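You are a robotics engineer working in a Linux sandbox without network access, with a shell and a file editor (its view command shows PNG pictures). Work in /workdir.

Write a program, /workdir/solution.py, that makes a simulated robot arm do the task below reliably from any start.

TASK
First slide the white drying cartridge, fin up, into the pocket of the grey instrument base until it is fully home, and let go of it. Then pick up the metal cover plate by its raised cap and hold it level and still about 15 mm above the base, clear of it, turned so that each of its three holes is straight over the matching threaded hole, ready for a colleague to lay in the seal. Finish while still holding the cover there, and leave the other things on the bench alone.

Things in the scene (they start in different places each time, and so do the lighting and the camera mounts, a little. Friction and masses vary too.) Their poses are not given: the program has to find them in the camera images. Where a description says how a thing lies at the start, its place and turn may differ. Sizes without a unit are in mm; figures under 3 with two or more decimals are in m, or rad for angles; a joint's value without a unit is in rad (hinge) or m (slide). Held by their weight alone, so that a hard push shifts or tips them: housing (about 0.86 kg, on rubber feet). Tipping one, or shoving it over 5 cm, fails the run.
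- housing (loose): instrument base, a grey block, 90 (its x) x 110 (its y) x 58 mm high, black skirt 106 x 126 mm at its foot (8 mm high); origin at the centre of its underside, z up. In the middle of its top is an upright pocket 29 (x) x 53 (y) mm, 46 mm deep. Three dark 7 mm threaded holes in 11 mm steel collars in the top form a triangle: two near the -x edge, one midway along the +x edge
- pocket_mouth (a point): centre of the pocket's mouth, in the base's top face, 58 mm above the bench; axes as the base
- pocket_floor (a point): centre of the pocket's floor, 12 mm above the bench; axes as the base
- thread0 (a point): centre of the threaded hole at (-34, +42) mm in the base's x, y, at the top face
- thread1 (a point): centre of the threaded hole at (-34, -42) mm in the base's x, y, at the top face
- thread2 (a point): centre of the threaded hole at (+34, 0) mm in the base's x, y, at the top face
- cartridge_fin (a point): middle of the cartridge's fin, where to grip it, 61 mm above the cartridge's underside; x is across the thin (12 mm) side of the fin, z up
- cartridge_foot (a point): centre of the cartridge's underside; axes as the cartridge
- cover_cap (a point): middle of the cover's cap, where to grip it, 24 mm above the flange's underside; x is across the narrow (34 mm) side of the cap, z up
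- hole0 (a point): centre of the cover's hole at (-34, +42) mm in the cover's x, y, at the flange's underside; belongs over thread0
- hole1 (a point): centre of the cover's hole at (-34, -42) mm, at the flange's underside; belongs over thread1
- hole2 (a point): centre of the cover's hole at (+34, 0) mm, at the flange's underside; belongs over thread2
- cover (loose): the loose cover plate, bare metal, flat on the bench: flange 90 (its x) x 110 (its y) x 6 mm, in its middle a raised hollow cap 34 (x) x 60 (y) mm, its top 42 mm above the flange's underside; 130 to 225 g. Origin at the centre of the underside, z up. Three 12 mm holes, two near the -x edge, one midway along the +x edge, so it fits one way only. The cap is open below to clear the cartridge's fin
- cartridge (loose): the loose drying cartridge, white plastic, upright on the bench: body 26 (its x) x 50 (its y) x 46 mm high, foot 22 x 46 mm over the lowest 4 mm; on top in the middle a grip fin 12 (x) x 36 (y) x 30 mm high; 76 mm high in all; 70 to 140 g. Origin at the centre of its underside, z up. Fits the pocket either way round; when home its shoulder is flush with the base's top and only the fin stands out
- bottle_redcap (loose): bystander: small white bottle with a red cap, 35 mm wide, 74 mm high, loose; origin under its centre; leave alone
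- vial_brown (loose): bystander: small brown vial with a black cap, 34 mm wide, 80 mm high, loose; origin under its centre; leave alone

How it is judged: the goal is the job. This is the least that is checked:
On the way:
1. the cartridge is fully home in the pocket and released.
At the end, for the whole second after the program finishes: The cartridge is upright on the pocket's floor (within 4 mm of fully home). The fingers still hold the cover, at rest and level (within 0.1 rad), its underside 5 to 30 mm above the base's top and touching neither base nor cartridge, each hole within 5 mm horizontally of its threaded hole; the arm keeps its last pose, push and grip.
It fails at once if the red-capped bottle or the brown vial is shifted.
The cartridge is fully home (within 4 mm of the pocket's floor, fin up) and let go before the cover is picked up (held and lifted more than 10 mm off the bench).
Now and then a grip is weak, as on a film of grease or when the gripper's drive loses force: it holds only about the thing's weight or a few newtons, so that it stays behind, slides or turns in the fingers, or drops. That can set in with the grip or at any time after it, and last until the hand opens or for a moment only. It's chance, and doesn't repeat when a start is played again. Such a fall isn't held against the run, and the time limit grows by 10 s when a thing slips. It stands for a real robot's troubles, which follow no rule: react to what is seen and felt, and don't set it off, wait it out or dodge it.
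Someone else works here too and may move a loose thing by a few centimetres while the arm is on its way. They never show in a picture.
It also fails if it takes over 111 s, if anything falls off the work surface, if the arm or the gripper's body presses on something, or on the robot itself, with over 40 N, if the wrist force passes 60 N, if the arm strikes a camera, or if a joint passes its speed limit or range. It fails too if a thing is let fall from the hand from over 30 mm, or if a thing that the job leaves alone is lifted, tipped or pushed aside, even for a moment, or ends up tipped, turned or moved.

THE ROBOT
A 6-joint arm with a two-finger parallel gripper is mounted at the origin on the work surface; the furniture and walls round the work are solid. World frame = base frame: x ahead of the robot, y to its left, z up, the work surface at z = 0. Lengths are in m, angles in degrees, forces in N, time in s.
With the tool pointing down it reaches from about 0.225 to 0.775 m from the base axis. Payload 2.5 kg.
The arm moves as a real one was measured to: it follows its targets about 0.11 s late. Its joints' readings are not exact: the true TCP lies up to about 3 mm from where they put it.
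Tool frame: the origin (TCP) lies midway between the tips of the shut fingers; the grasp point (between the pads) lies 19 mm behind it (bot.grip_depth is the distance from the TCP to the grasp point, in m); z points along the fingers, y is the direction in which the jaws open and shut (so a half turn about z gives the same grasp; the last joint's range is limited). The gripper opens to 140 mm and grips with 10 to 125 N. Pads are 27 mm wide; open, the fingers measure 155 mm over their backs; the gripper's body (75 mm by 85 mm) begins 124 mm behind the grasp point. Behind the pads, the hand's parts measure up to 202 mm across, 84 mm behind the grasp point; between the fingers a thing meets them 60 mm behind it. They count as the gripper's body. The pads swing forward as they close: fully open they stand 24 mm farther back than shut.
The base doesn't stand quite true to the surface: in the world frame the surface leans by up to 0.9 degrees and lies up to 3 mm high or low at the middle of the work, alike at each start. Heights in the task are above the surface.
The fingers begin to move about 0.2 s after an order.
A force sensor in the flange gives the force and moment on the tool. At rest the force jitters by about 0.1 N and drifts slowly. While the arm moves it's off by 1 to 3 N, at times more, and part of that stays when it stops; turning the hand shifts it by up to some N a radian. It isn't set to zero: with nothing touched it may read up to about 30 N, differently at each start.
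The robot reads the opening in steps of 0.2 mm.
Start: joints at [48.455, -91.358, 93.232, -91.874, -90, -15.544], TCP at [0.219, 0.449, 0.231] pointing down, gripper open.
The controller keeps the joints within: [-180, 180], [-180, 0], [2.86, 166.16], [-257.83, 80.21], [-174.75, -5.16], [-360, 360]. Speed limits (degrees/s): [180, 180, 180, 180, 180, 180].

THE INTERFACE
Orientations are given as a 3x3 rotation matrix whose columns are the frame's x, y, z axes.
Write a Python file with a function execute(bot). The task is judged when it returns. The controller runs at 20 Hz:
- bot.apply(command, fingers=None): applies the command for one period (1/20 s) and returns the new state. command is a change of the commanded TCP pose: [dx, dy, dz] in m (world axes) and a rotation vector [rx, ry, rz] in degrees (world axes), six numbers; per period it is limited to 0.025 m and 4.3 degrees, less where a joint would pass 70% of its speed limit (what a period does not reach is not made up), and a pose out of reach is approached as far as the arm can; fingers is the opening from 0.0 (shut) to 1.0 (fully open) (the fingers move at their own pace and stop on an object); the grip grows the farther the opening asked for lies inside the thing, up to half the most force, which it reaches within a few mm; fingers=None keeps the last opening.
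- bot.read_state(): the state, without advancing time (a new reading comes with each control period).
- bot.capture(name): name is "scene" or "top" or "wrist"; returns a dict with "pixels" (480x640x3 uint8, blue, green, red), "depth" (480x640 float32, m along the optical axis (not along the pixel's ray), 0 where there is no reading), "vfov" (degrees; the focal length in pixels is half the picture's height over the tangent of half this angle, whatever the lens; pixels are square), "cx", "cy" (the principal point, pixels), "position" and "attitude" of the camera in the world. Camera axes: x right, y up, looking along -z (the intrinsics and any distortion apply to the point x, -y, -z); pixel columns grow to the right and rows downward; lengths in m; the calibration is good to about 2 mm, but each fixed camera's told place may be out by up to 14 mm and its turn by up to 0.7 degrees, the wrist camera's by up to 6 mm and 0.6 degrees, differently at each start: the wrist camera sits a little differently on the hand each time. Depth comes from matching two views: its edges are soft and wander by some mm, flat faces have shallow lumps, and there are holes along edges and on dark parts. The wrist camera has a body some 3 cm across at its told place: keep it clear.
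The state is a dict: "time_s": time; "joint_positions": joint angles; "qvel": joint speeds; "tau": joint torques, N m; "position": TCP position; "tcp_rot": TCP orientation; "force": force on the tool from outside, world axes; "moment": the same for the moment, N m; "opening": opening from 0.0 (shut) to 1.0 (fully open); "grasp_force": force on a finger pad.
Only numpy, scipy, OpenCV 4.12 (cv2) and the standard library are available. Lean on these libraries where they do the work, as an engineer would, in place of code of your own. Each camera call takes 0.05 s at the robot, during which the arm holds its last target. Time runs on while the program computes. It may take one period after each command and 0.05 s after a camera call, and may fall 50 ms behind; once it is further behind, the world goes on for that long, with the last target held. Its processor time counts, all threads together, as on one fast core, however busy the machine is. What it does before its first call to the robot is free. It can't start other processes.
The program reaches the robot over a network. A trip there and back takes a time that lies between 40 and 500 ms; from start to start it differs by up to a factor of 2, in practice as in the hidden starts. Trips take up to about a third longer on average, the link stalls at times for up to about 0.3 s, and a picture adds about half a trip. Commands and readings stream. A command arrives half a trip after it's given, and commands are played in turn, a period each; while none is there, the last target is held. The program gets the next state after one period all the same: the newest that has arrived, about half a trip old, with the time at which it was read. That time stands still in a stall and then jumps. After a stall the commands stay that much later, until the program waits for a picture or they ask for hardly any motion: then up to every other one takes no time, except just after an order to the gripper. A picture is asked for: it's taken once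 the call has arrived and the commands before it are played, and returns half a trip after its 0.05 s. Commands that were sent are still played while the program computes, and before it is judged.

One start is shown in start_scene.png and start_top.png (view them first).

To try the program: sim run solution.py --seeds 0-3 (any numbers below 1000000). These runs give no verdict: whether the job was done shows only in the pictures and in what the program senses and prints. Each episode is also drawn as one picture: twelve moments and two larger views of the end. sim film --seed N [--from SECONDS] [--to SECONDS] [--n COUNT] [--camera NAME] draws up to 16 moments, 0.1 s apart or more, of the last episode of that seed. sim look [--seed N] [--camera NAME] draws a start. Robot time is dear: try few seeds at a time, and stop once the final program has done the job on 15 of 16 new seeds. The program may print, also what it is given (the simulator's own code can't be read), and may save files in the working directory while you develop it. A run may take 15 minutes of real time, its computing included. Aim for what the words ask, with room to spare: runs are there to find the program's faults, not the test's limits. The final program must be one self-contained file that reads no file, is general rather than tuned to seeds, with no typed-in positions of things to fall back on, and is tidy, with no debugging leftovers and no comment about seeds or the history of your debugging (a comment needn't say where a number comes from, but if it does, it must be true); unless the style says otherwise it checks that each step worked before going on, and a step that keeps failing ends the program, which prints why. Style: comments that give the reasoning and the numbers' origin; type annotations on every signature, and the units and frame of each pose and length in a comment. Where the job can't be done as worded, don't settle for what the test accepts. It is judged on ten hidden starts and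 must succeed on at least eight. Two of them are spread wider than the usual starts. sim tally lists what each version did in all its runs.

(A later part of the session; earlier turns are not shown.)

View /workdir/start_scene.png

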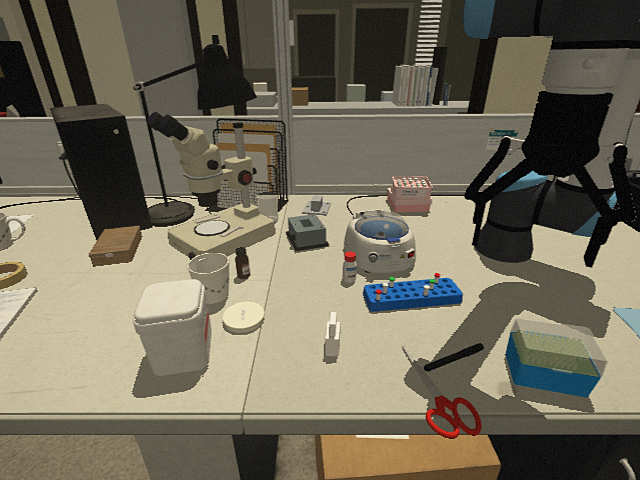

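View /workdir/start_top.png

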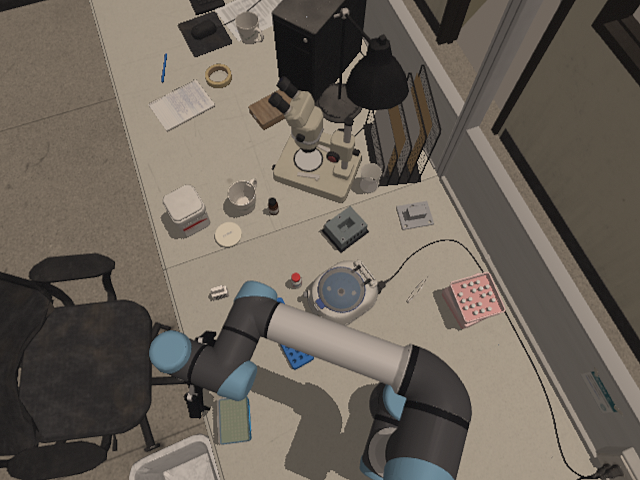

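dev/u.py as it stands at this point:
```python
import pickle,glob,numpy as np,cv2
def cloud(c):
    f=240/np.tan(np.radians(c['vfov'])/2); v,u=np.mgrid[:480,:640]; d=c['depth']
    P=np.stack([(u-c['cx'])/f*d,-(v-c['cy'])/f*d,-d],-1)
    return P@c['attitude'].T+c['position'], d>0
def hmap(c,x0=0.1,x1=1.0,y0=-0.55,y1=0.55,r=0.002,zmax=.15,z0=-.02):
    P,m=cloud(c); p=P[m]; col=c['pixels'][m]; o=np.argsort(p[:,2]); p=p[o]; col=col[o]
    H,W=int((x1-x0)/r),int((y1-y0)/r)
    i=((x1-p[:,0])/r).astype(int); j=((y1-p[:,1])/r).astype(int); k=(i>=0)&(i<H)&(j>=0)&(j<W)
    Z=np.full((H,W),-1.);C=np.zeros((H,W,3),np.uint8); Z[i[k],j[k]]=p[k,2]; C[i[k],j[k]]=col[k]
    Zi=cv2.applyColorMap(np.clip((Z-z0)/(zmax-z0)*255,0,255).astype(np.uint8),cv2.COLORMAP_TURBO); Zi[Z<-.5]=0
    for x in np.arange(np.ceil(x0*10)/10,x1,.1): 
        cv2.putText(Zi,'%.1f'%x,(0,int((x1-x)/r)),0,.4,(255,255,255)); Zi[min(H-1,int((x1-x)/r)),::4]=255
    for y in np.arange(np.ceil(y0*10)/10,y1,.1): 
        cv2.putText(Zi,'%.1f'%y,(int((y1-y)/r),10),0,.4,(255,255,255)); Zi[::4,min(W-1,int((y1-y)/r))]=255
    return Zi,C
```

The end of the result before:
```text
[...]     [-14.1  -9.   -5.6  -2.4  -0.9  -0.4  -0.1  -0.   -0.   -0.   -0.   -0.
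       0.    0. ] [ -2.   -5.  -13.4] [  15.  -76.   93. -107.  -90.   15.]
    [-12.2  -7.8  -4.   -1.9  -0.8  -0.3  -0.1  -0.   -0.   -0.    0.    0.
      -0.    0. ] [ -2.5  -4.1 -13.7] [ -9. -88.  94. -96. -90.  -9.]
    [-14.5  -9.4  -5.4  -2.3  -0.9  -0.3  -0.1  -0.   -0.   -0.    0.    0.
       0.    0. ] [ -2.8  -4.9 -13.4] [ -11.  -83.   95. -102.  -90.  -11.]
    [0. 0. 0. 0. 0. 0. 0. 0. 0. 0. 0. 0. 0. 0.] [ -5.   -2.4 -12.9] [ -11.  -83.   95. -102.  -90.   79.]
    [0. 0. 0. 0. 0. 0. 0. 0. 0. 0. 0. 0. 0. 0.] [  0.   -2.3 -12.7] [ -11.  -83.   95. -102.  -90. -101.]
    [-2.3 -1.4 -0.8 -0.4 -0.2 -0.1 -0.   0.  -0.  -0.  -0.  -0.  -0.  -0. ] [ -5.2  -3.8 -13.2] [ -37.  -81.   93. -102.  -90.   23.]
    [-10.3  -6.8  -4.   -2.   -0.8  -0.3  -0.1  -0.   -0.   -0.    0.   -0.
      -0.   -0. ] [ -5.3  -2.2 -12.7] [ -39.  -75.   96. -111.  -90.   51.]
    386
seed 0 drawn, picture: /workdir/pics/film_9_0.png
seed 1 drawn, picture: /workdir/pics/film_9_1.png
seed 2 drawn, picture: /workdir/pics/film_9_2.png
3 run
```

```bash
cd /workdir/dev; python3 -c "
from u import *
for tag,out in((5100,'a'),(386,'b')):
  caps,log=pickle.load(open('../data/sv_%d.pkl'%tag,'rb'))
  w=[c for c in caps if c['name']=='wrist']
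  def zi(c):
    P,m=cloud(c); Z=cv2.applyColorMap(np.clip((P[...,2]+.015)/.1*255,0,255).astype(np.uint8),cv2.COLORMAP_TURBO); Z[~m]=0; return Z
  ids=(1,3,7) if out=='a' else (4,5,6)
  cv2.imwrite('../pics/%s.png'%out,np.vstack([np.hstack([w[i]['pixels'],zi(w[i])]) for i in ids]))
"
```

View /workdir/pics/a.png

View /workdir/pics/b.png

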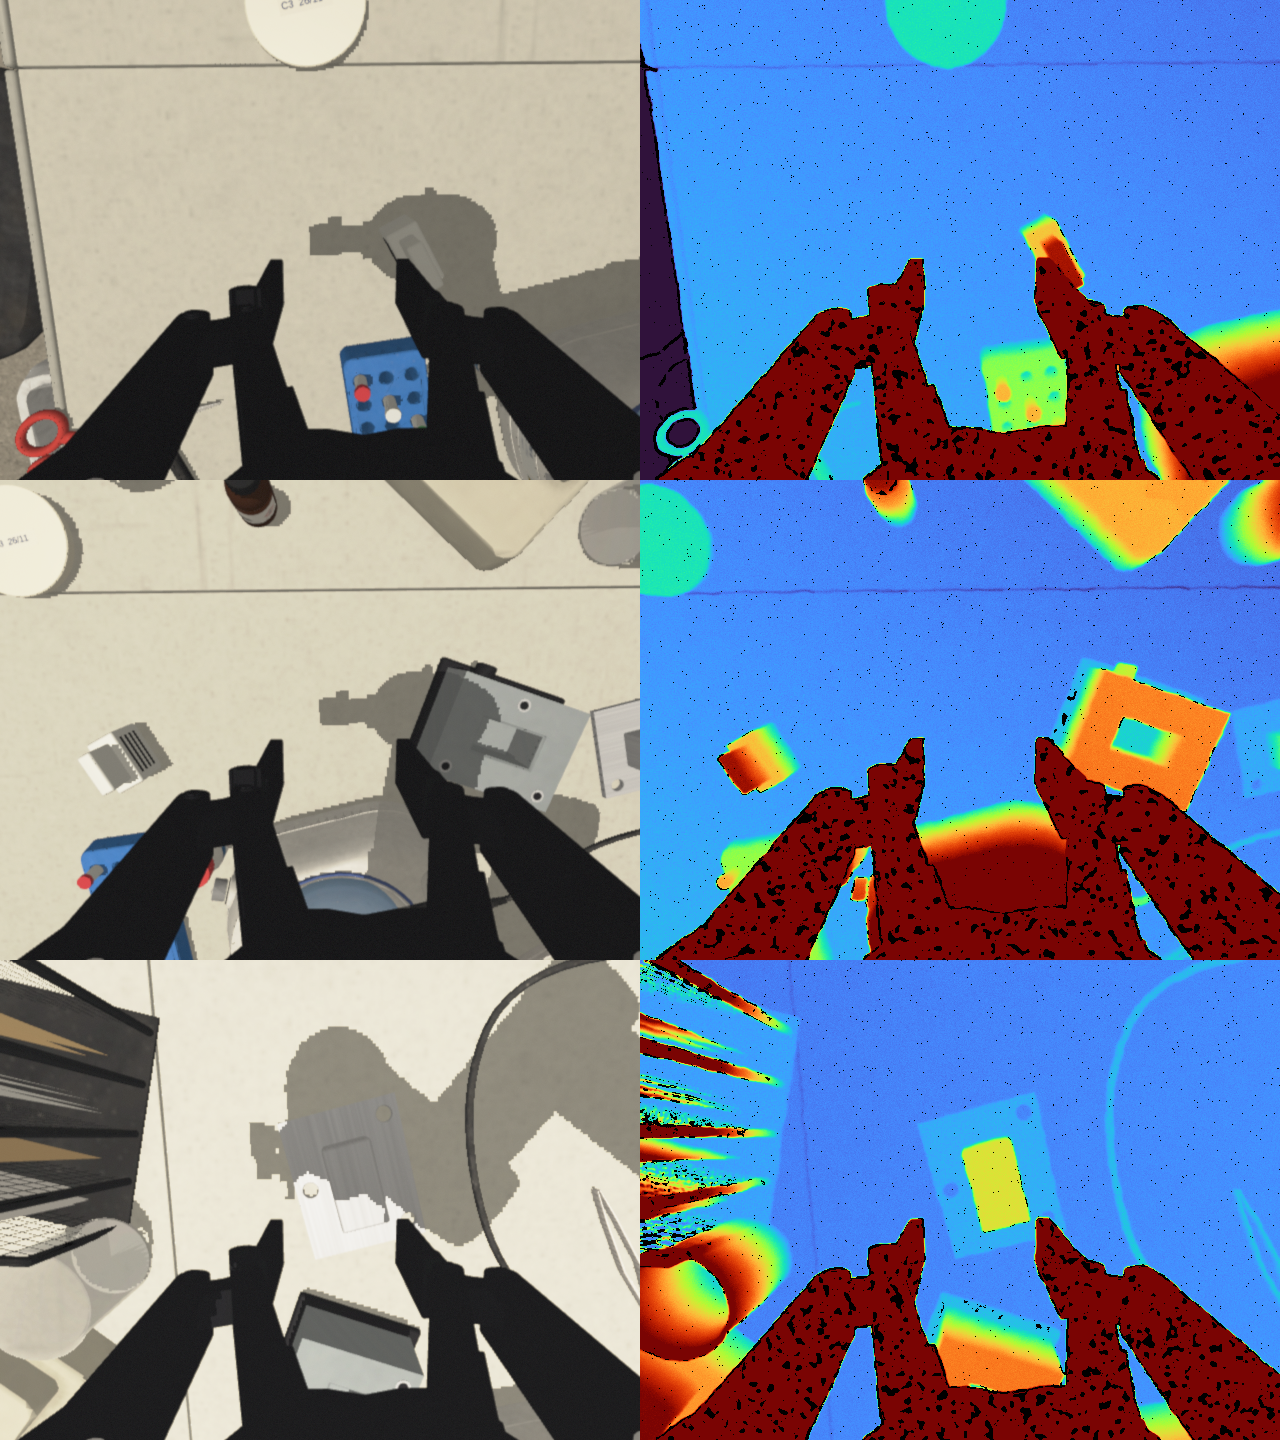

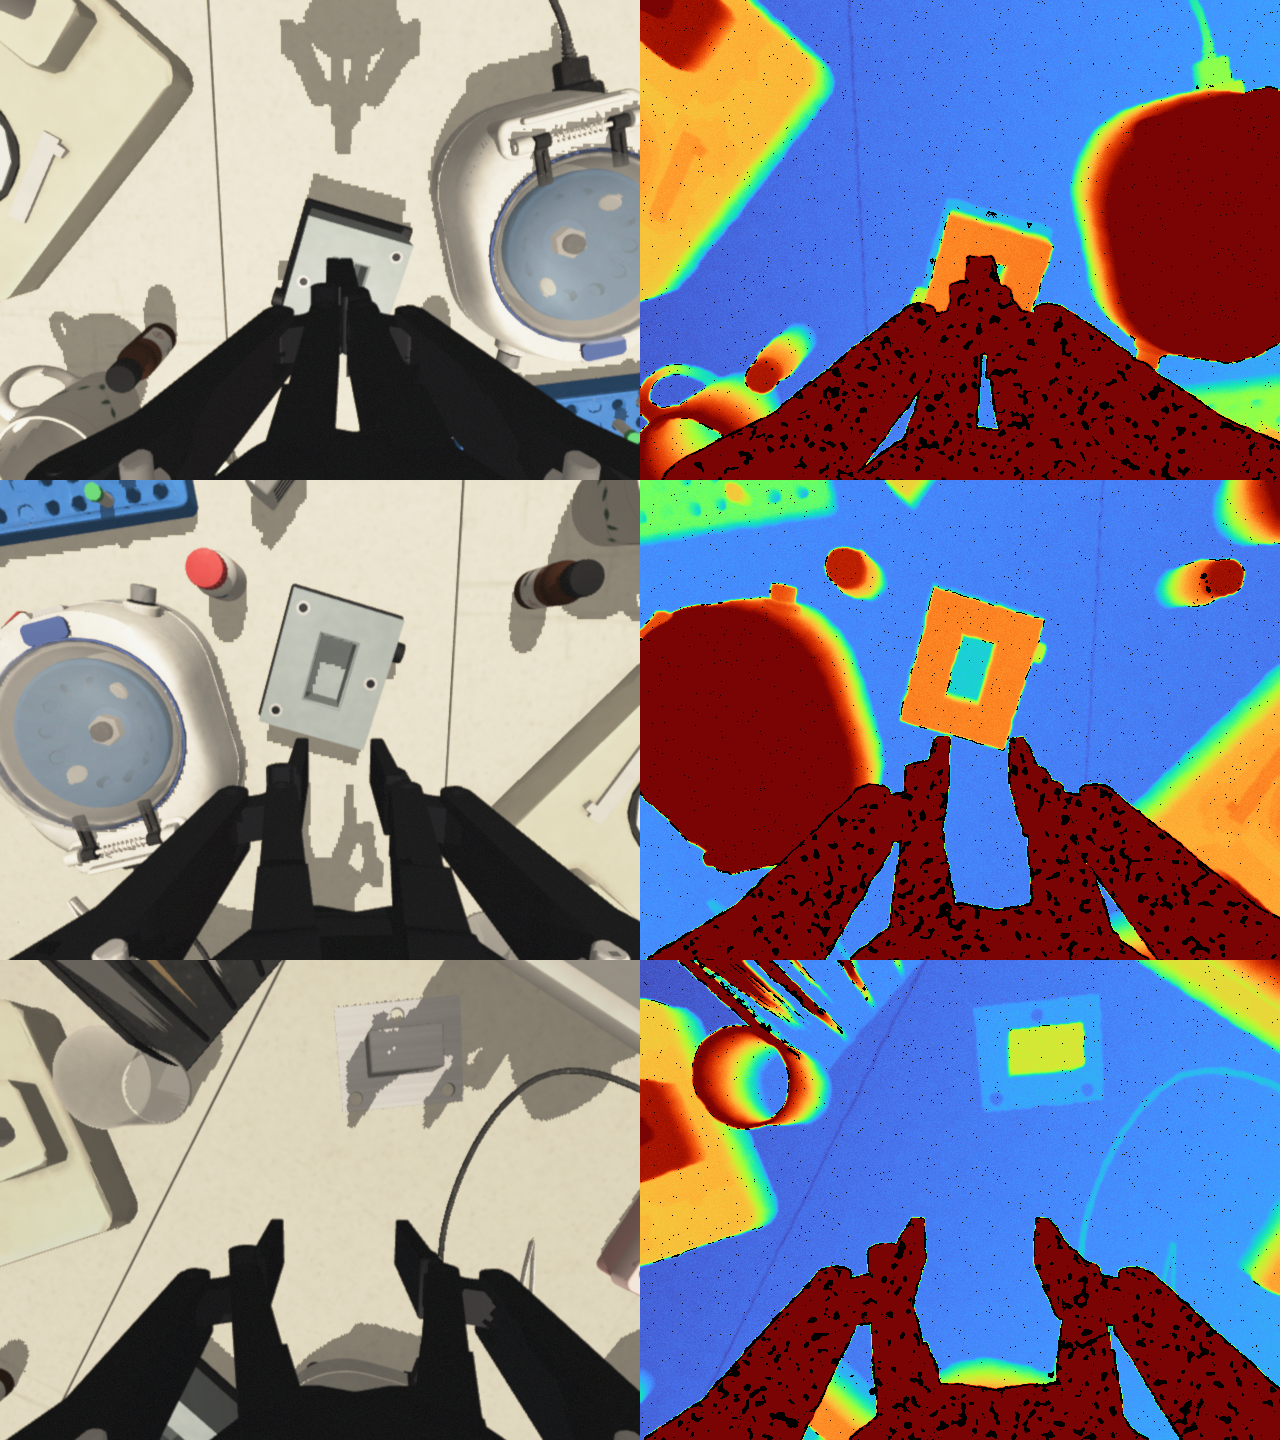

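```bash
cd /workdir/dev; cat > z.py <<'E'
from u import *
def plane(c):
    P,m=cloud(c); p=P[m&(abs(P[...,2])<.015)][::5]; k=np.ones(len(p),bool)
    A=np.c_[p[:,0]-.55,p[:,1],np.ones(len(p))]
    for t in(.006,.003,.002,.0015):
        a=np.linalg.lstsq(A[k],p[k,2],rcond=None)[0]; k=abs(A@a-p[:,2])<t
    return a,(A@a-p[:,2])[k].std()
for tag in (5100,1236,386):
  caps,log=pickle.load(open('../data/sv_%d.pkl'%tag,'rb'))
  for c in caps:
    if c['name']=='wrist':
      a,s=plane(c); print(tag,c['position'].round(3),np.degrees(a[:2]).round(2),(a[2]*1e3).round(1),round(s*1e3,2))
rows=[]
for tag,i,u,v in((386,5,330,190),(5100,7,345,215),(5100,1,410,250)):
  caps,log=pickle.load(open('../data/sv_%d.pkl'%tag,'rb')); c=[c for c in caps if c['name']=='wrist'][i]
  P,m=cloud(c);a,_=plane(c);h=P[...,2]-a[2]-a[0]*(P[...,0]-.55)-a[1]*P[...,1]
  Z=cv2.applyColorMap(np.clip((h+.005)/.085*255,0,255).astype(np.uint8),cv2.COLORMAP_TURBO); Z[~m]=0
  rows.append(cv2.resize(np.vstack([I[v-90:v+90,u-80:u+80] for I in (c['pixels'],Z)]),None,fx=3.3,fy=3.3,interpolation=0))
  print((h[v,u-80:u+80]*1e3*m[v,u-80:u+80]).round(1))
cv2.imwrite('../pics/a.png',np.hstack(rows))
E
python3 z.py
```

View /workdir/pics/a.png

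```text
5100 [0.566 0.305 0.425] [-0.79  0.51] 1.1 0.7
5100 [0.586 0.285 0.345] [-0.8   0.51] 1.4 0.66
5100 [0.586 0.055 0.425] [-0.84  0.47] 2.4 0.7
5100 [0.616 0.035 0.385] [-0.85  0.47] 2.6 0.68
5100 [ 0.555 -0.036  0.385] [-0.29  0.29] 2.7 0.68
5100 [0.545 0.096 0.385] [-1.03 -0.09] 3.0 0.68
5100 [ 0.557 -0.275  0.385] [-0.49  0.42] 3.6 0.68
5100 [ 0.535 -0.326  0.315] [-0.33  0.26] 3.1 0.66
1236 [0.566 0.305 0.425] [-0.83  0.17] 3.3 0.7
1236 [0.586 0.285 0.345] [-0.83  0.17] 3.3 0.67
1236 [0.586 0.055 0.425] [-0.88  0.13] 3.1 0.7
1236 [0.616 0.035 0.385] [-0.88  0.13] 3.1 0.68
1236 [ 0.555 -0.036  0.385] [-0.63  0.32] 3.1 0.68
1236 [0.545 0.096 0.385] [-0.7  -0.12] 3.2 0.68
1236 [ 0.557 -0.275  0.385] [-0.8   0.27] 3.2 0.68
1236 [ 0.535 -0.326  0.315] [-0.67  0.29] 3.3 0.66
386 [0.566 0.305 0.425] [-0.67 -0.2 ] 3.6 0.7
386 [0.586 0.285 0.345] [-0.68 -0.2 ] 3.3 0.67
386 [0.586 0.055 0.425] [-0.72 -0.23] 1.6 0.7
386 [0.616 0.035 0.385] [-0.72 -0.24] 1.4 0.68
386 [ 0.555 -0.036  0.385] [-1.01  0.18] 1.2 0.69
386 [0.545 0.096 0.385] [-0.32  0.05] 1.4 0.68
386 [ 0.557 -0.275  0.385] [-1.04 -0.05] -0.1 0.68
386 [ 0.535 -0.326  0.315] [-1.03  0.12] 0.5 0.66
[ 0.4 -1.3  0.4 -0.5 -0.1 -1.  -0.4 -0.6  0.3  0.2 -2.9  1.   0.3  0.8
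  0.4 -0.8 -0.8  1.5  4.7  7.  19.1  0.  54.2 57.8 58.1 58.1 58.1 57.3
 57.  58.2 58.6 59.1 56.6 58.5 57.1 59.6 58.1 59.5 56.9 58.2 59.6 59.2
 58.4 58.2 58.6 58.4 58.3 57.4 58.  57.8 59.3 57.3 58.7 58.7 57.9 59.7
 58.5 57.7 58.1 55.7 48.1 30.5 16.9 13.1 13.  13.  12.6 13.  12.2 13.1
 12.2 12.2 12.9 12.3 12.2 13.6 12.4 12.2 12.3 11.9 11.9 12.  13.9 13.
 11.9 11.9 12.1 12.4 12.  13.  12.8 12.2 13.  13.  15.6 24.1 32.8 42.4
 50.  55.8 56.8 58.2 58.3 58.5 56.2 57.7 58.  58.4 56.4 57.9 59.1 59.5
 57.4 59.  59.  57.8 57.7 58.5 56.5 57.9 59.2 58.9 58.2 56.8 57.7 57.7
 58.2 58.9 59.1 58.4 58.7 57.8 57.7 58.1 58.8 57.6 58.9 57.5 46.9  0.
  4.   1.8 -0.9 -0.   0.  -0.1  0.  -0.5  0.7  0.3  1.3 -0.8 -0.9  0.4
 -0.5  0.7  1.1 -0.6  1.   0.5]
[-0.9  0.3  0.2 -1.1 -0.9 -1.1  0.9  0.4 -0.2 -0.6 -1.2  0.6  1.2  0.7
 -0.   0.2  0.5  0.7  1.2  0.7  0.3 -0.  -0.1 -0.7 -1.6  0.6  3.   3.9
  5.4  7.3  6.4  7.1  4.3  6.1  5.8  6.   6.6  6.1  7.6  6.4  5.3  5.9
  7.6  5.3  7.   5.2  6.9  4.9  5.7  5.9  5.7  6.4  6.3  7.   6.6  6.6
  5.5  5.7  6.3  6.2  8.  15.  27.6 38.5 41.8 42.2 41.1 41.4 42.9 42.
 42.2 42.3 41.5 42.  40.4 41.9 42.4 41.2 42.7 42.1 43.  43.1 39.8 41.1
 42.9 41.9 43.1 42.2 43.  41.2 42.2 41.8 42.5 42.4 42.1 42.1 42.1 43.6
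 40.7 43.2 40.4 42.3 42.  41.6 43.2 43.1 42.3 42.1 42.  41.2 42.4 43.4
 41.3 42.5 36.7  0.   9.9  5.8  6.6  5.8  0.   5.1  6.1  6.6  5.2  6.9
  5.4  5.1  5.5  6.1  4.3  5.6  6.   6.3  6.   5.3  7.1  6.6  5.2  5.8
  6.   6.6  6.   5.8  6.5  5.4  4.3  5.1  1.6  0.4 -0.8 -0.   0.6 -0.3
 -0.9 -0.7 -0.4  0.   0.7 -0.1]
[-0.4  0.2 -1.2 -0.1 -0.2 -0.   0.3 -0.8  0.2  0.3 -0.4 -0.   1.6 -0.1
 -0.  -0.1  0.7 -0.1 -0.3 -0.4  0.9  1.3  0.7  0.7  0.5  0.3  0.1 -0.9
 -0.1 -1.2 -0.4  0.1 -1.1 -0.9 -0.5 -1.3 -0.1 -0.3  0.1 -0.6  0.1 -1.6
 -0.6 -1.2 -1.9  0.3  1.7  0.4 -0.6  0.3  0.4  0.1  0.2  0.6  0.7  0.7
  0.7 -0.  -1.6  0.3  5.7 17.4 29.  40.3 44.1 45.4 45.9 46.2 45.7 46.7
 44.9 45.9 48.1 50.7 57.7 65.2 70.9 74.9 74.6 77.  76.2 77.3 75.6 76.3
 75.8 76.5 75.1 76.8 74.7 76.3 75.7 75.2 76.6 75.  74.6 67.   0.  48.
 46.6 39.8  0.   0.   2.4  0.5 -0.8 -0.6  0.4  1.1 -0.1  0.1 -0.3  0.2
  0.1 -0.4  1.2  1.  -0.5 -0.4  0.1 -0.2  0.5  0.9  0.8 -0.2  0.3  1.1
 -0.   0.5  0.5 -0.4  0.7 -0.8  1.5 -1.2  0.1 -0.8  0.3 -0.5 -0.5  0.8
 -0.8 -0.4 -1.5 -0.6  1.7 -0.6  0.1 -0.7  0.2 -0.   0.1 -1.   0.2  0.4
 -1.8 -0.4 -0.1 -0.4  0.2 -0.2]
```

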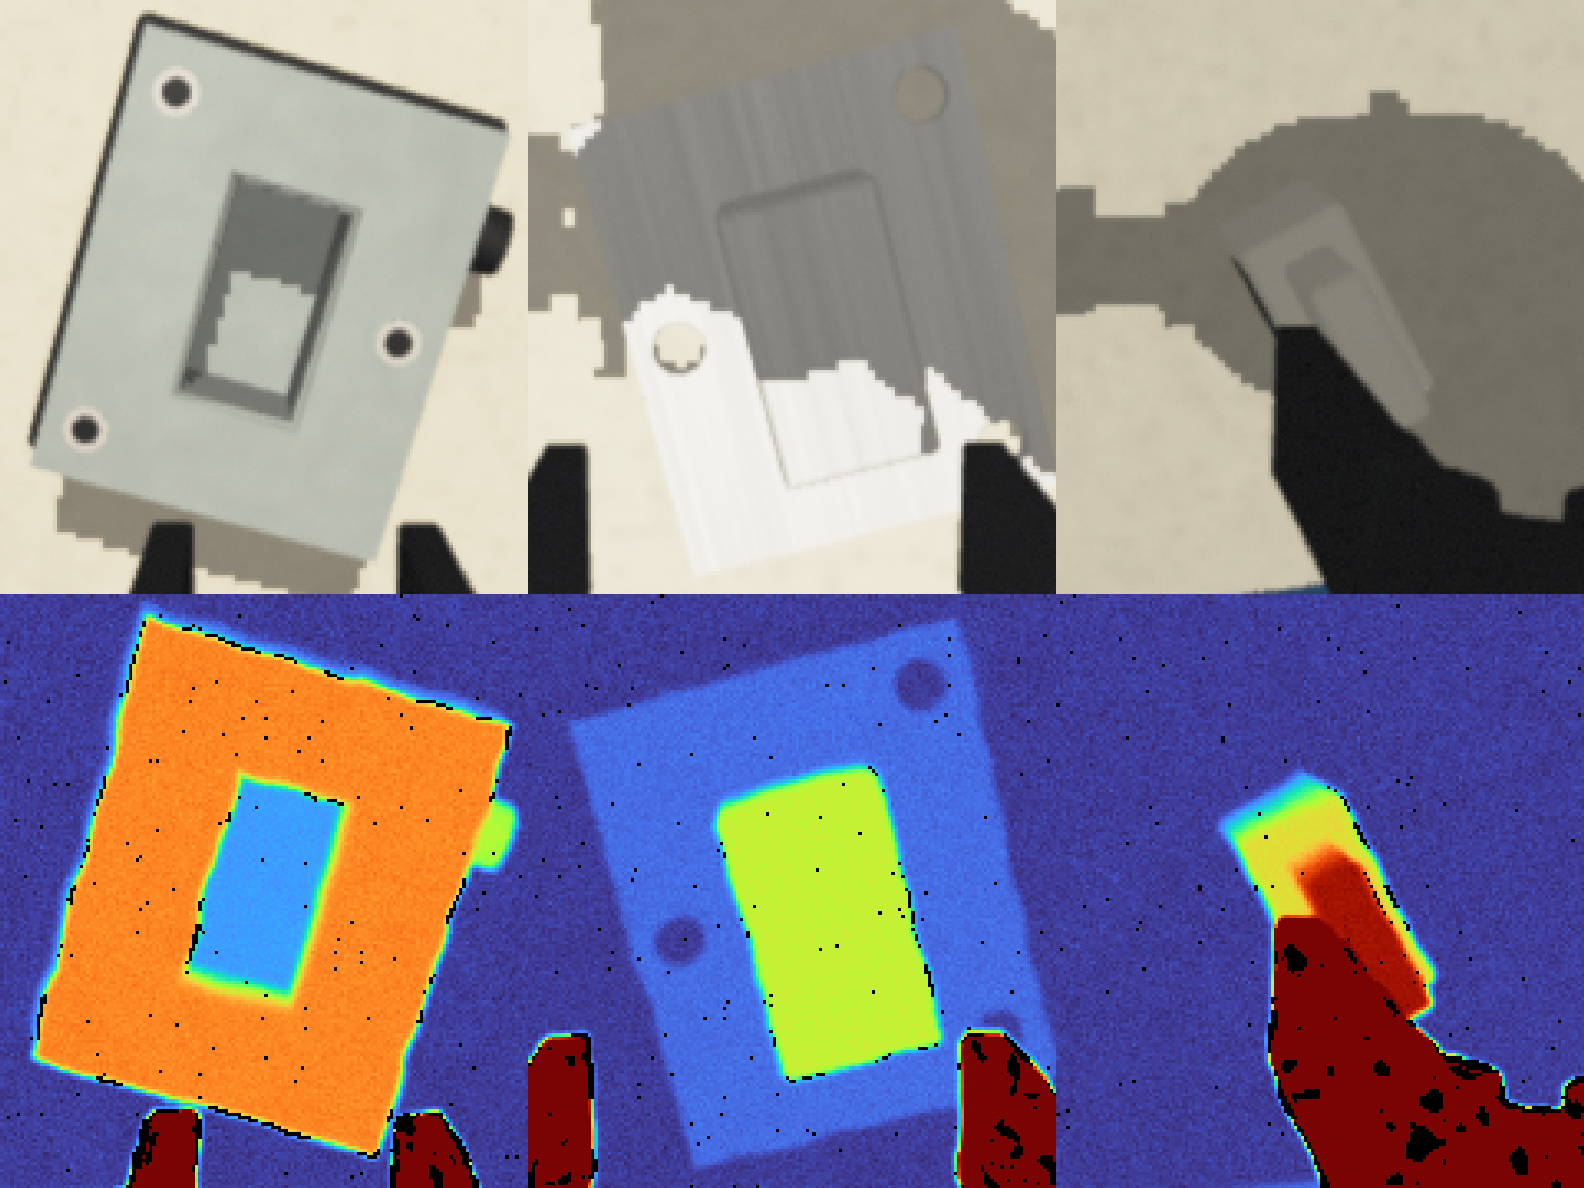

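```bash
cd /workdir; cat > dev/a_vision.py <<'E'
"""Seat the drying cartridge in the instrument base, then hold the cover over the base.

Method
    Each part is found in the wrist camera's depth picture by its flat upper faces, and its
    pose is refined against those faces and their outlines.  The part in the hand and the base
    are measured with the same camera and nearly the same turn of the hand, so the errors of
    the camera's mount and of the joint readings cancel in their difference.  Any part may be
    moved or may slip, so each is measured again just before it matters and after each step.

Conventions
    Lengths are in m, forces in N, times in s, angles in rad unless a name or comment says
    degrees.  A Pose is a 4x4 matrix that takes a frame's coordinates to the world frame (the
    robot's base frame), unless its comment names another frame.
"""
from __future__ import annotations

from dataclasses import dataclass
from functools import cached_property
from typing import Any, Callable

import cv2
import numpy as np
from scipy.spatial import cKDTree
from scipy.spatial.transform import Rotation

Array = np.ndarray
Pose = np.ndarray

cv2.setNumThreads(1)  # processor time is charged for all threads together

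UP = np.array([0.0, 0.0, 1.0])


class StepFailed(Exception):
    """One try at a step did not work; the message says why."""


# ------------------------------------------------------------------------------ geometry

def make_pose(position: Any = (0.0, 0.0, 0.0), turn: Any = (0.0, 0.0, 0.0)) -> Pose:
    """Pose from a position (m) and a rotation vector (rad), both in the parent frame."""
    pose = np.eye(4)
    pose[:3, :3] = Rotation.from_rotvec(turn).as_matrix()
    pose[:3, 3] = position
    return pose


def pose_from(position: Array, rotation: Array) -> Pose:
    """Pose from a position (m) and a rotation matrix, both in the parent frame."""
    pose = make_pose(position)
    pose[:3, :3] = rotation
    return pose


def inverse(pose: Pose) -> Pose:
    """The parent frame's pose in the frame that `pose` describes."""
    return pose_from(-pose[:3, :3].T @ pose[:3, 3], pose[:3, :3].T)


def transform(pose: Pose, points: Array) -> Array:
    """Points (..., 3; m) of the pose's own frame, expressed in its parent frame."""
    return points @ pose[:3, :3].T + pose[:3, 3]


def raised(pose: Pose, height: float) -> Pose:
    """The pose moved up the world's z by `height` (m)."""
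    return make_pose(UP * height) @ pose


def angle_between(a: Array, b: Array) -> float:
    """Angle (rad) between two unit vectors."""
    return float(np.arccos(np.clip(a @ b, -1.0, 1.0)))


def turn_between(a: Pose, b: Pose) -> Array:
    """Rotation vector (rad, parent frame) that turns pose a like pose b."""
    return Rotation.from_matrix(b[:3, :3] @ a[:3, :3].T).as_rotvec()


def distance(a: Pose, b: Pose) -> float:
    """Distance (m) between two poses' origins."""
    return float(np.linalg.norm(a[:3, 3] - b[:3, 3]))


def stood_on(pose: Pose, normal: Array) -> Pose:
    """The pose tipped about its origin until its z lies along `normal` (parent frame)."""
    tip = Rotation.align_vectors([normal], [pose[:3, 2]])[0]
    return pose_from(pose[:3, 3], tip.as_matrix() @ pose[:3, :3])


HALF_TURN = make_pose(turn=(0.0, 0.0, np.pi))


# ------------------------------------------------------------------------------ the parts

@dataclass(frozen=True)
class Face:
    """A flat rectangle that faces up.  All in m, in its part's frame."""
    z: float
    size: tuple[float, float]
    cutout: tuple[float, float] = (0.0, 0.0)  # a pocket or a raised piece in its middle
    y: float = 0.0                            # its centre; x is always 0

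    @cached_property
    def grid(self) -> Array:
        """Points (n, 3) on the face, 2 mm inside its borders, where depth is not smeared."""
        half, cut = np.array(self.size) / 2 - 0.002, np.array(self.cutout) / 2
        step = max(0.001, min(self.size) / 40)
        axes = [np.linspace(-h, h, int(2 * h / step) + 1) for h in half]
        xy = np.stack(np.meshgrid(*axes), -1).reshape(-1, 2)
        if cut.any():
            xy = xy[(np.abs(xy) > cut + 0.002).any(axis=1)]
        return np.c_[xy + (0.0, self.y), np.full(len(xy), self.z)]

    @cached_property
    def outline(self) -> tuple[Array, Array]:
        """Points (n, 3) on the outer border, short of the round corners, and their normals."""
        points, normals = [], []
        for axis in (0, 1):
            reach = self.size[1 - axis] / 2 - 0.003
            along = np.linspace(-reach, reach, int(2 * reach / 0.0015) + 1)
            for sign in (-1.0, 1.0):
                normal = sign * np.eye(3)[axis]
                middle = normal * self.size[axis] / 2 + (0.0, self.y, self.z)
                points.append(middle + np.outer(along, np.eye(3)[1 - axis]))
                normals.append(np.tile(normal, (len(along), 1)))
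        return np.vstack(points), np.vstack(normals)


@dataclass(frozen=True)
class Shape:
    """A part as seen from above: origin under its middle, z up, y along its length."""
    name: str
    faces: tuple[Face, ...]  # the highest first: the part is recognised by that one

    @property
    def height(self) -> float:
        """Height (m) of the top face above the part's origin."""
        return self.faces[0].z


# All sizes are from the task's description.
BASE = Shape("base", (Face(0.058, (0.090, 0.110), cutout=(0.035, 0.059)),))
CARTRIDGE = Shape("cartridge", (Face(0.076, (0.012, 0.036)),
                                Face(0.046, (0.026, 0.050), cutout=(0.012, 0.036))))
COVER = Shape("cover", (Face(0.042, (0.034, 0.060)),
                        Face(0.006, (0.090, 0.110), cutout=(0.034, 0.060))))
# A fallen cartridge, on its broad or its narrow side: origin under the middle of its body,
# the fin pointing along +y.
CARTRIDGE_FLAT = Shape("cartridge", (Face(0.026, (0.050, 0.044), y=0.001),
                                     Face(0.019, (0.036, 0.030), y=0.038)))
CARTRIDGE_ON_EDGE = Shape("cartridge", (Face(0.050, (0.026, 0.044), y=0.001),
                                        Face(0.043, (0.012, 0.030), y=0.038)))
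HOLES = np.array([[-0.034, 0.042], [-0.034, -0.042], [0.034, 0.0]])  # m, base or cover frame
POCKET_FLOOR = 0.012  # m above the base's origin


# ------------------------------------------------------------------------------ seeing

FACE_BAND = 0.003  # m: half the lowest step (the 6 mm flange), and four times the depth noise


class View:
    """One depth and colour picture, taken from `camera` (world; x right, y up, along -z)."""

    def __init__(self, shot: dict[str, Any], camera: Pose) -> None:
        self.camera = camera
        self.grey = cv2.cvtColor(shot["pixels"], cv2.COLOR_BGR2GRAY).astype(np.float32)
        self.focal = self.grey.shape[0] / 2 / np.tan(np.radians(shot["vfov"]) / 2)  # pixels
        self.centre = np.array([shot["cx"], shot["cy"]])
        # Pinholes take the mean of their neighbours.  Larger gaps, which are on dark parts
        # like the fingers, stay at depth 0 and so count as something in the way.
        depth = shot["depth"]
        share = cv2.blur((depth > 0).astype(np.float32), (3, 3))
        filled = np.where(share > 0.3, cv2.blur(depth, (3, 3)) / np.maximum(share, 0.1), 0)
        self.depth = np.where(depth > 0, depth, filled).astype(np.float32)

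    @cached_property
    def points(self) -> Array:
        """The world point (m) seen at each pixel, (rows, columns, 3)."""
        rows, columns = np.indices(self.depth.shape)
        rays = np.stack([(columns - self.centre[0]) / self.focal,
                         (self.centre[1] - rows) / self.focal, -np.ones(rows.shape)], -1)
        return transform(self.camera, rays * self.depth[..., None]).astype(np.float32)

    @cached_property
    def cloud(self) -> Array:
        """Every third row and column of the valid points, (n, 3), world, m."""
        return self.points[::3, ::3][self.depth[::3, ::3] > 0].astype(float)

    @cached_property
    def bench(self) -> Pose:
        """A frame on the bench top, z along its normal."""
        # The bench lies within 3 mm and 0.9 degrees of z = 0; the rest is the camera's error.
        near = self.cloud[np.abs(self.cloud[:, 2]) < 0.035]
        if len(near) < 300:
            raise StepFailed("the bench is not in view")
        terms = np.c_[near[:, :2], np.ones(len(near))]
        plane = np.array([0.0, 0.0, np.median(near[:, 2])])
        for band in (0.012, 0.006, 0.003, 0.002):
            on = np.abs(terms @ plane - near[:, 2]) < band
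            plane = np.linalg.lstsq(terms[on], near[on, 2], rcond=None)[0]
        normal = np.array([-plane[0], -plane[1], 1.0])
        return stood_on(make_pose(near[on].mean(axis=0)), normal / np.linalg.norm(normal))

    def sample(self, image: Array, pose: Pose, points: Array) -> tuple[Array, Array]:
        """The image's values (0 outside it) where points (..., 3; m, frame `pose`) appear,
        and the points' own depths (m)."""
        local = transform(inverse(self.camera) @ pose, points)
        depth = -local[..., 2]
        pixels = self.centre + self.focal * local[..., :2] * (1, -1) / depth[..., None]
        pixels = pixels.reshape(len(points), -1, 2).astype(np.float32)
        return cv2.remap(image, pixels, None, cv2.INTER_LINEAR).reshape(depth.shape), depth

    def relief(self, pose: Pose, points: Array) -> Array:
        """How far (m, along the z of `pose`) what is seen lies above each of that frame's
        points: positive where the point is hidden, negative where there is nothing there."""
        seen, depth = self.sample(self.depth, pose, points)
        eye = transform(inverse(pose), self.camera[:3, 3])
        return (eye[2] - points[..., 2]) * (1 - seen / depth)

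    @cached_property
    def patches(self) -> list[tuple[Pose, Array]]:
        """Flat patches that lean less than 40 degrees: for each a frame at its middle (z out
        of it, y along its length) and its width and length (m)."""
        smooth = cv2.GaussianBlur(self.points, (5, 5), 1.0)
        normals = np.cross(cv2.Sobel(smooth, -1, 0, 1), cv2.Sobel(smooth, -1, 1, 0))
        flat = normals[..., 2] > np.cos(np.radians(40)) * np.linalg.norm(normals, axis=-1)
        flat = cv2.morphologyEx(flat.astype(np.uint8), cv2.MORPH_OPEN, np.ones((3, 3)))
        count, labels, stats, _ = cv2.connectedComponentsWithStats(flat, connectivity=4)
        patches = []
        for label in range(1, count):
            left, top, width, height, area = stats[label]
            if not 80 < area < 50000:
                continue
            box = np.s_[top:top + height, left:left + width]
            inside = labels[box] == label
            points = self.points[box][inside].astype(float)
            normal = np.linalg.eigh(np.cov(points.T))[1][:, 0]
            frame = stood_on(make_pose(points.mean(axis=0)), normal * np.sign(normal[2]))
            in_plane = transform(inverse(frame), points)[:, :2]
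            middle, size, degrees = cv2.minAreaRect(in_plane.astype(np.float32))
            turn = np.radians(degrees + (90 if size[0] > size[1] else 0))
            # The smoothing takes about two pixels off each border.
            lost = 4 * float(np.median(self.depth[box][inside])) / self.focal
            patches.append((frame @ make_pose((*middle, 0.0), UP * turn), np.sort(size) + lost))
        return patches


def solve_robustly(terms: Array, values: Array, scale: float, damping: Array) -> Array:
    """Damped least squares in which values further off than `scale` count less and less."""
    weights = np.ones(len(values))
    for _ in range(5):
        weighted = terms.T * weights
        answer = np.linalg.solve(weighted @ terms + np.diag(damping), weighted @ values)
        weights = 1 / (1 + ((terms @ answer - values) / scale) ** 2)
    return answer


def edge_offsets(view: View, pose: Pose, face: Face, reach: float) -> tuple[Array, Array, Array]:
    """Search `reach` (m) to both sides of a face's outline for where the surface drops away.

    Returns the outline's points and normals (part frame) where it does, and how far (m)
    outward of each.  An edge made by something in the way, like a finger, is left out.
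    """
    points, normals = face.outline
    steps = np.arange(-reach, reach, 0.0004)
    relief = view.relief(pose, points[:, None] + steps[:, None] * normals[:, None])
    drops = (relief[:, :-1] >= -FACE_BAND) & (relief[:, 1:] < -FACE_BAND)
    first = np.argmin(np.where(drops, np.abs(steps[:-1]), np.inf), axis=1)
    rows = np.arange(len(points))
    inward = relief[rows[:, None], np.maximum(first[:, None] - np.arange(6), 0)]  # over 2 mm
    good = drops.any(axis=1) & (np.abs(inward) <= FACE_BAND).all(axis=1)
    before, after = relief[rows, first][good], relief[rows, first + 1][good]
    offsets = steps[first[good]] + 0.0004 * (before + FACE_BAND) / (before - after)
    return points[good], normals[good], offsets + EDGE_LOSS


EDGE_LOSS = 0.0005


@dataclass
class Fit:
    """A part's measured pose (world) and the evidence for it."""
    shape: Shape
    pose: Pose
    seen: float     # the least share of any of its faces that was seen where it should be
    missing: float  # share of its unhidden faces where the camera saw through it
    edges: float    # the lesser length (m) of matched outline that fixes its x, and its y

    @property
    def sound(self) -> bool:
        """Whether the picture bears this pose out."""
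        return self.seen > 0.08 and self.missing < 0.12 and self.edges > 0.006


def refine(view: View, shape: Shape, guess: Pose, held: bool = False) -> Fit:
    """Fit a part's pose from a guess (world) that is good to about 8 mm.

    The faces fix its height and lean, their outlines its place and turn.  A `held` part is
    squared up by the pads, so it keeps the guess's turn except about the jaws' axis, its x.
    """
    pose = guess
    pivot = make_pose(UP * shape.height)  # leaning about the top face keeps that face in place
    grid = np.vstack([face.grid for face in shape.faces])
    stiff = 1e3 if held else 1e-4
    for reach in (0.010, 0.008, 0.005, 0.003, 0.003):
        relief = view.relief(pose, grid)
        on = np.abs(relief) < reach
        terms = np.c_[np.ones(on.sum()), grid[on, 1], -grid[on, 0]]
        lift, pitch, roll = solve_robustly(terms, relief[on], 0.001, np.array([1.0, 1e-4, stiff]))
        pose = pose @ pivot @ make_pose(UP * lift, (pitch, roll, 0.0)) @ inverse(pivot)
        found = [edge_offsets(view, pose, face, reach + 0.002) for face in shape.faces]
        points, normals, offsets = (np.concatenate(column) for column in zip(*found))
        terms = np.c_[normals[:, :2], np.cross(points, normals)[:, 2]]
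        x, y, turn = solve_robustly(terms, offsets, 0.0007, np.array([0.1, 0.1, stiff]))
        pose = pose @ make_pose((x, y, 0.0), UP * turn)
    matched = normals[np.abs(terms @ (x, y, turn) - offsets) < 0.0012]
    relief = view.relief(pose, grid)
    return Fit(shape, pose,
               seen=min(np.mean(np.abs(view.relief(pose, face.grid)) < FACE_BAND)
                        for face in shape.faces),
               missing=np.sum(relief < -FACE_BAND) / max(np.sum(relief < FACE_BAND), 1),
               edges=0.0015 * np.abs(matched[:, :2]).sum(axis=0).min())


def hole_evidence(view: View, shape: Shape, pose: Pose) -> Array:
    """For each of the three holes of the base or the cover at `pose` (world): 1 if it is
    seen, -1 if the plain face is seen there instead, 0 if that spot is hidden."""
    angles = np.linspace(0, 2 * np.pi, 12, endpoint=False)
    circle = np.c_[np.cos(angles), np.sin(angles), np.zeros(12)]
    centres = np.c_[HOLES, np.full(3, shape.faces[-1].z)][:, None]
    core = centres + 0.0015 * circle
    if shape is COVER:  # a 12 mm hole through 6 mm shows in depth
        relief = np.median(view.relief(pose, core), axis=1)
        return np.where(relief > FACE_BAND, 0, np.where(relief < -FACE_BAND, 1, -1))
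    collar = centres + 0.0048 * circle  # a 7 mm thread shows dark in its 11 mm collar
    visible = np.abs(np.median(view.relief(pose, collar), axis=1)) < FACE_BAND
    dark, bright = (np.median(view.sample(view.grey, pose, p)[0], axis=1) for p in (core, collar))
    return np.where(visible, np.where(dark < 0.65 * bright, 1, -1), 0)


def detect(view: View, shape: Shape) -> Fit | None:
    """Find a part anywhere in a wrist picture, the right way round, or return None."""
    top = shape.faces[0]
    fits = []
    for frame, size in view.patches:
        if np.abs(size - np.sort(top.size)).max() > 0.007:
            continue
        if transform(inverse(view.bench), frame[:3, 3])[2] < top.z - 0.008:
            continue  # too low to be this part's top
        for quarter in range(4 if top.y else 1):
            guess = frame @ make_pose(turn=UP * quarter * np.pi / 2) @ make_pose((0, -top.y, -top.z))
            fit = refine(view, shape, guess)
            if shape in (BASE, COVER):
                votes = (hole_evidence(view, shape, fit.pose).sum()
                         - hole_evidence(view, shape, fit.pose @ HALF_TURN).sum())
                if abs(votes) < 3:  # six spots vote; half of them must carry it
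                    continue
                fit.pose = fit.pose if votes > 0 else fit.pose @ HALF_TURN
            if fit.sound and fit.seen > 0.3:
                fits.append(fit)
    return max(fits, key=lambda fit: fit.edges, default=None)
E
cd dev; cat > t.py <<'E'
from a_vision import *
import pickle,time
np.set_printoptions(suppress=True,precision=1,linewidth=160)
for tag in (5100,1236,386):
  caps,log=pickle.load(open('../data/sv_%d.pkl'%tag,'rb'))
  for i,c in enumerate([c for c in caps if c['name']=='wrist']):
    t=time.time();v=View(c,pose_from(c['position'],c['attitude']));v.patches;v.bench;t1=time.time()
    for s in (CARTRIDGE,BASE,COVER,CARTRIDGE_FLAT,CARTRIDGE_ON_EDGE):
      f=detect(v,s)
      if f:
        off=np.concatenate([edge_offsets(v,f.pose,fa,.004)[2] for fa in s.faces])
        print(tag,i,s.name,f.pose[:3,3]*1e3,np.degrees(Rotation.from_matrix(f.pose[:3,:3]).as_euler('xyz')),'%.2f %.2f %.3f'%(f.seen,f.missing,f.edges),[round(np.median(edge_offsets(v,f.pose,fa,.004)[2])*1e3,2) for fa in s.faces],'%.2f %.2f'%(t1-t,time.time()-t1))
    if i==3 or i==5:
      s=c['s'];T=pose_from(s['position'],s['tcp_rot']);p=transform(inverse(T),v.points[c['depth']>0])
      for z0 in np.arange(.006,-.03,-.004):
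        q=p[(p[:,2]<z0)&(p[:,2]>z0-.004)&(abs(p[:,1])<.06)&(abs(p[:,0])<.03)]
        if len(q)>5 and (q[:,1]>0).any() and (q[:,1]<0).any():print('   z',round(z0*1e3),len(q),np.percentile(q[:,0],[10,50,90])*1e3,np.percentile(q[q[:,1]>0,1],[2,98])*1e3,np.percentile(q[q[:,1]<0,1],[2,98])*1e3,round(s['opening']*140,1))
E
python3 t.py
```

```text
5100 0 cartridge [511.5 219.2   3.6] [  0.8  -0.3 119.5] 0.61 0.00 0.042 [np.float64(-0.05), np.float64(-0.19)] 0.08 0.01
5100 1 cartridge [512.  217.7   4. ] [  1.3   0.5 119. ] 0.47 0.02 0.032 [np.float64(-0.13), np.float64(-0.45)] 0.05 0.01
5100 2 cartridge [508.2 219.4   4.8] [  0.3  -3.2 119.1] 0.66 0.00 0.052 [np.float64(-0.32), np.float64(-0.17)] 0.05 0.01
5100 2 base [ 528.3 -113.2    2.2] [  0.2   0.9 -19. ] 0.99 0.01 0.158 [np.float64(-0.31)] 0.05 0.01
5100 3 cartridge [508.8 218.    4.9] [  0.2  -2.5 119.3] 0.71 0.02 0.037 [np.float64(-0.25), np.float64(-0.31)] 0.05 0.01
5100 3 base [ 527.5 -113.1    2.5] [  0.2   1.  -19. ] 0.91 0.00 0.105 [np.float64(0.23)] 0.05 0.01
   z 6 14 [-10.   -0.4   6.8] [36.2 39.5] [-32.1 -31. ] 63.1
   z 2 18 [-15.7   0.5   7.9] [35.7 38.1] [-38.5 -30.5] 63.1
   z -2 33 [-16.7   4.3   8.3] [34.8 49.1] [-38.6 -30.3] 63.1
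   z -6 52 [-13.9  -2.    9.8] [34.4 48.6] [-42.2 -30. ] 63.1
   z -10 78 [-12.4   3.5  10.2] [33.9 54.1] [-50.1 -29.7] 63.1
   z -14 124 [-9.3  5.3 10.3] [33.7 44.6] [-43.9 -29.3] 63.1
   z -18 136 [-10.9   2.9  10.4] [33.6 50.8] [-35.8 -29.2] 63.1
   z -22 134 [-11.2   2.4  10.5] [33.5 53.7] [-34.7 -29.1] 63.1
   z -26 143 [-11.5   2.2  10.6] [33.5 48.3] [-37.1 -29.1] 63.1
5100 4 base [ 530.2 -109.6    2.8] [  0.2   0.4 -18.5] 0.82 0.00 0.084 [np.float64(-0.33)] 0.05 0.01
   z 6 19 [-26.   -4.6   1.1] [21.1 55.6] [-46.5 -16.8] 35.0
   z 2 21 [-16.3  -0.7   9.3] [20.5 25.9] [-25.  -16.1] 35.0
   z -2 37 [-19.1   8.3  10. ] [20.  45.5] [-24.5 -15.9] 35.0
   z -6 48 [-18.2   5.8  10.7] [19.5 27.3] [-34.4 -15.7] 35.0
   z -10 66 [-9.8  9.9 10.8] [19.4 40.9] [-23.3 -15.4] 35.0
   z -14 68 [-13.6   4.4  10.4] [19.4 31.3] [-42.1 -15.4] 35.0
   z -18 77 [-7.5  8.2 10.6] [19.5 36. ] [-38.8 -15.2] 35.0
   z -22 120 [-11.9   5.1  10.7] [19.4 42.8] [-25.1 -15. ] 35.0
   z -26 110 [-6.7  9.7 10.7] [19.5 34.8] [-21.9 -15.3] 35.0
5100 6 cover [ 513.8 -280.     1.8] [ 0.5  0.4 14.7] 0.88 0.02 0.221 [np.float64(-0.58), np.float64(0.61)] 0.05 0.01
5100 7 cover [ 514.6 -279.4    2. ] [ 0.3  0.2 15. ] 0.86 0.02 0.174 [np.float64(-0.4), np.float64(0.51)] 0.05 0.01
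1236 0 cartridge [590.1 351.6   3.7] [0.2 0.3 2.7] 0.69 0.03 0.041 [np.float64(-0.54), np.float64(-0.14)] 0.07 0.01
1236 1 cartridge [590.4 351.    3.6] [0.3 0.4 4. ] 0.82 0.00 0.042 [np.float64(-0.22), np.float64(-0.68)] 0.05 0.01
1236 2 base [553.2 -25.    3.3] [ 0.4  0.8 18.9] 0.99 0.01 0.145 [np.float64(-0.67)] 0.05 0.01
1236 3 base [553.8 -26.    3.3] [ 0.4  0.8 18.7] 0.91 0.01 0.148 [np.float64(-0.52)] 0.05 0.01
   z 6 21 [-25.6  -2.4   8. ] [30.2 39.2] [-51.2 -36.7] 63.1
   z 2 28 [-13.2   2.3   8.8] [29.9 37.1] [-50.  -36.1] 63.1
   z -2 36 [-14.9  -6.7   8.8] [29.3 35.6] [-46.3 -35.4] 63.1
   z -6 41 [-15.7  -1.2  10.7] [28.9 49.3] [-53.7 -35. ] 63.1
   z -10 97 [-8.6  6.7 11.3] [28.5 49.1] [-41.3 -34.4] 63.1
   z -14 118 [-10.5   5.   11.3] [28.3 39.3] [-41.6 -34.3] 63.1
   z -18 147 [-9.5  4.2 11.4] [28.4 42.7] [-42.3 -34. ] 63.1
   z -22 153 [-10.    4.3  11.4] [28.3 34.1] [-42.6 -33.9] 63.1
   z -26 158 [-8.3  6.3 11.5] [28.3 38.1] [-45.2 -34. ] 63.1
1236 4 base [559.3 -26.2   3.1] [ 0.5  0.5 18.3] 0.98 0.02 0.116 [np.float64(-0.83)] 0.05 0.01
   z 6 26 [-13.2  -6.7   8.3] [15.4 23. ] [-33.2 -21.7] 35.0
   z 2 30 [-5.5  5.8  9.8] [15.  25.7] [-33.1 -21.2] 35.0
   z -2 22 [-17.6   1.9  10.7] [14.8 25. ] [-27.9 -20.9] 35.0
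   z -6 61 [-17.4   8.5  11.2] [14.8 28.8] [-29.9 -20.6] 35.0
   z -10 85 [-10.1  10.4  11.4] [14.5 27.1] [-32.  -20.5] 35.0
   z -14 98 [-8.  10.1 11.4] [14.2 23.2] [-30.3 -20.5] 35.0
   z -18 107 [-9.7  9.7 11.4] [14.2 23.3] [-28.6 -20.4] 35.0
   z -22 113 [-5.7 10.  11.3] [14.1 23.3] [-32.  -20.3] 35.0
   z -26 142 [-8.6  7.8 11.2] [14.1 28.3] [-52.9 -20.3] 35.0
1236 6 cover [ 578.6 -286.6    1.4] [ 0.5  0.7 12.9] 0.91 0.02 0.206 [np.float64(-0.97), np.float64(0.45)] 0.05 0.02
1236 7 cover [ 580.  -288.4    1.4] [ 0.4  0.6 12.6] 0.79 0.02 0.167 [np.float64(-0.56), np.float64(0.5)] 0.05 0.01
386 0 base [541.3  71.    3.7] [ -0.4   0.7 -16. ] 0.90 0.01 0.111 [np.float64(-0.27)] 0.05 0.01
386 2 cartridge [497.  229.8   1. ] [  0.5  -2.1 142.2] 0.63 0.01 0.037 [np.float64(-0.19), np.float64(-0.01)] 0.05 0.01
386 2 base [540.1  68.6   1.8] [ -0.5   0.7 -16.5] 0.98 0.02 0.111 [np.float64(-0.97)] 0.05 0.01
386 3 cartridge [496.6 230.1   0.9] [  0.6  -2.9 142.8] 0.63 0.01 0.042 [np.float64(-0.23), np.float64(0.23)] 0.05 0.01
386 3 base [540.6  68.9   1.6] [ -0.4   0.7 -16.3] 0.89 0.00 0.140 [np.float64(-0.45)] 0.05 0.01
   z 6 27 [-24.4  -5.5   6.8] [35.9 48.8] [-53.1 -30.4] 63.1
   z 2 15 [-19.8  -7.2   7.3] [35.4 57.7] [-41.6 -30.2] 63.1
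   z -2 29 [-17.8   1.8   6.5] [34.3 50.9] [-40.3 -29.8] 63.1
   z -6 59 [-16.    0.6   9.4] [33.9 45.3] [-39.9 -29.2] 63.1
   z -10 77 [-13.5   1.7   9.8] [33.5 49.9] [-39.7 -29.1] 63.1
   z -14 114 [-13.3   3.5   9.7] [33.4 41.3] [-36.5 -28.9] 63.1
   z -18 134 [-12.6   1.    9.4] [33.3 42.1] [-45.  -28.9] 63.1
   z -22 145 [-11.8   3.7   9.4] [33.2 49.9] [-46.9 -28.9] 63.1
   z -26 143 [-12.5   1.3   9.4] [33.2 41.2] [-46.3 -28.9] 63.1
386 5 base [547.5  68.5   1.7] [ -0.    0.4 -16.5] 0.99 0.01 0.120 [np.float64(-0.87)] 0.05 0.02
   z 6 20 [-6.1 -3.   7.1] [20.7 29.1] [-18.6 -15.6] 35.0
   z 2 23 [-19.6  -5.4   8.4] [20.4 34.5] [-25. -16.] 35.0
   z -2 35 [-21.4   4.6   9.3] [20.3 36.9] [-24.9 -15.8] 35.0
   z -6 57 [-14.7   8.9   9.7] [19.8 43.7] [-24.9 -15.6] 35.0
   z -10 80 [-11.4   7.1   9.8] [19.6 37.9] [-21.9 -15.4] 35.0
   z -14 78 [-10.4   9.2   9.8] [19.5 28.7] [-33.9 -15.3] 35.0
   z -18 86 [-11.6   6.8   9.8] [19.4 31.5] [-29.  -15.5] 35.0
   z -22 111 [-9.5  7.6  9.9] [19.5 34. ] [-22.8 -15.4] 35.0
   z -26 105 [-12.5   7.8  10. ] [19.4 43.1] [-39.  -15.3] 35.0
386 6 cover [ 527.5 -353.6    0.5] [ -0.9   0.6 -54.2] 0.85 0.02 0.207 [np.float64(-0.44), np.float64(0.62)] 0.05 0.01
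386 7 cover [ 529.4 -351.8    0. ] [ -0.8   0.7 -54.8] 0.89 0.02 0.216 [np.float64(-0.39), np.float64(0.46)] 0.06 0.01
```

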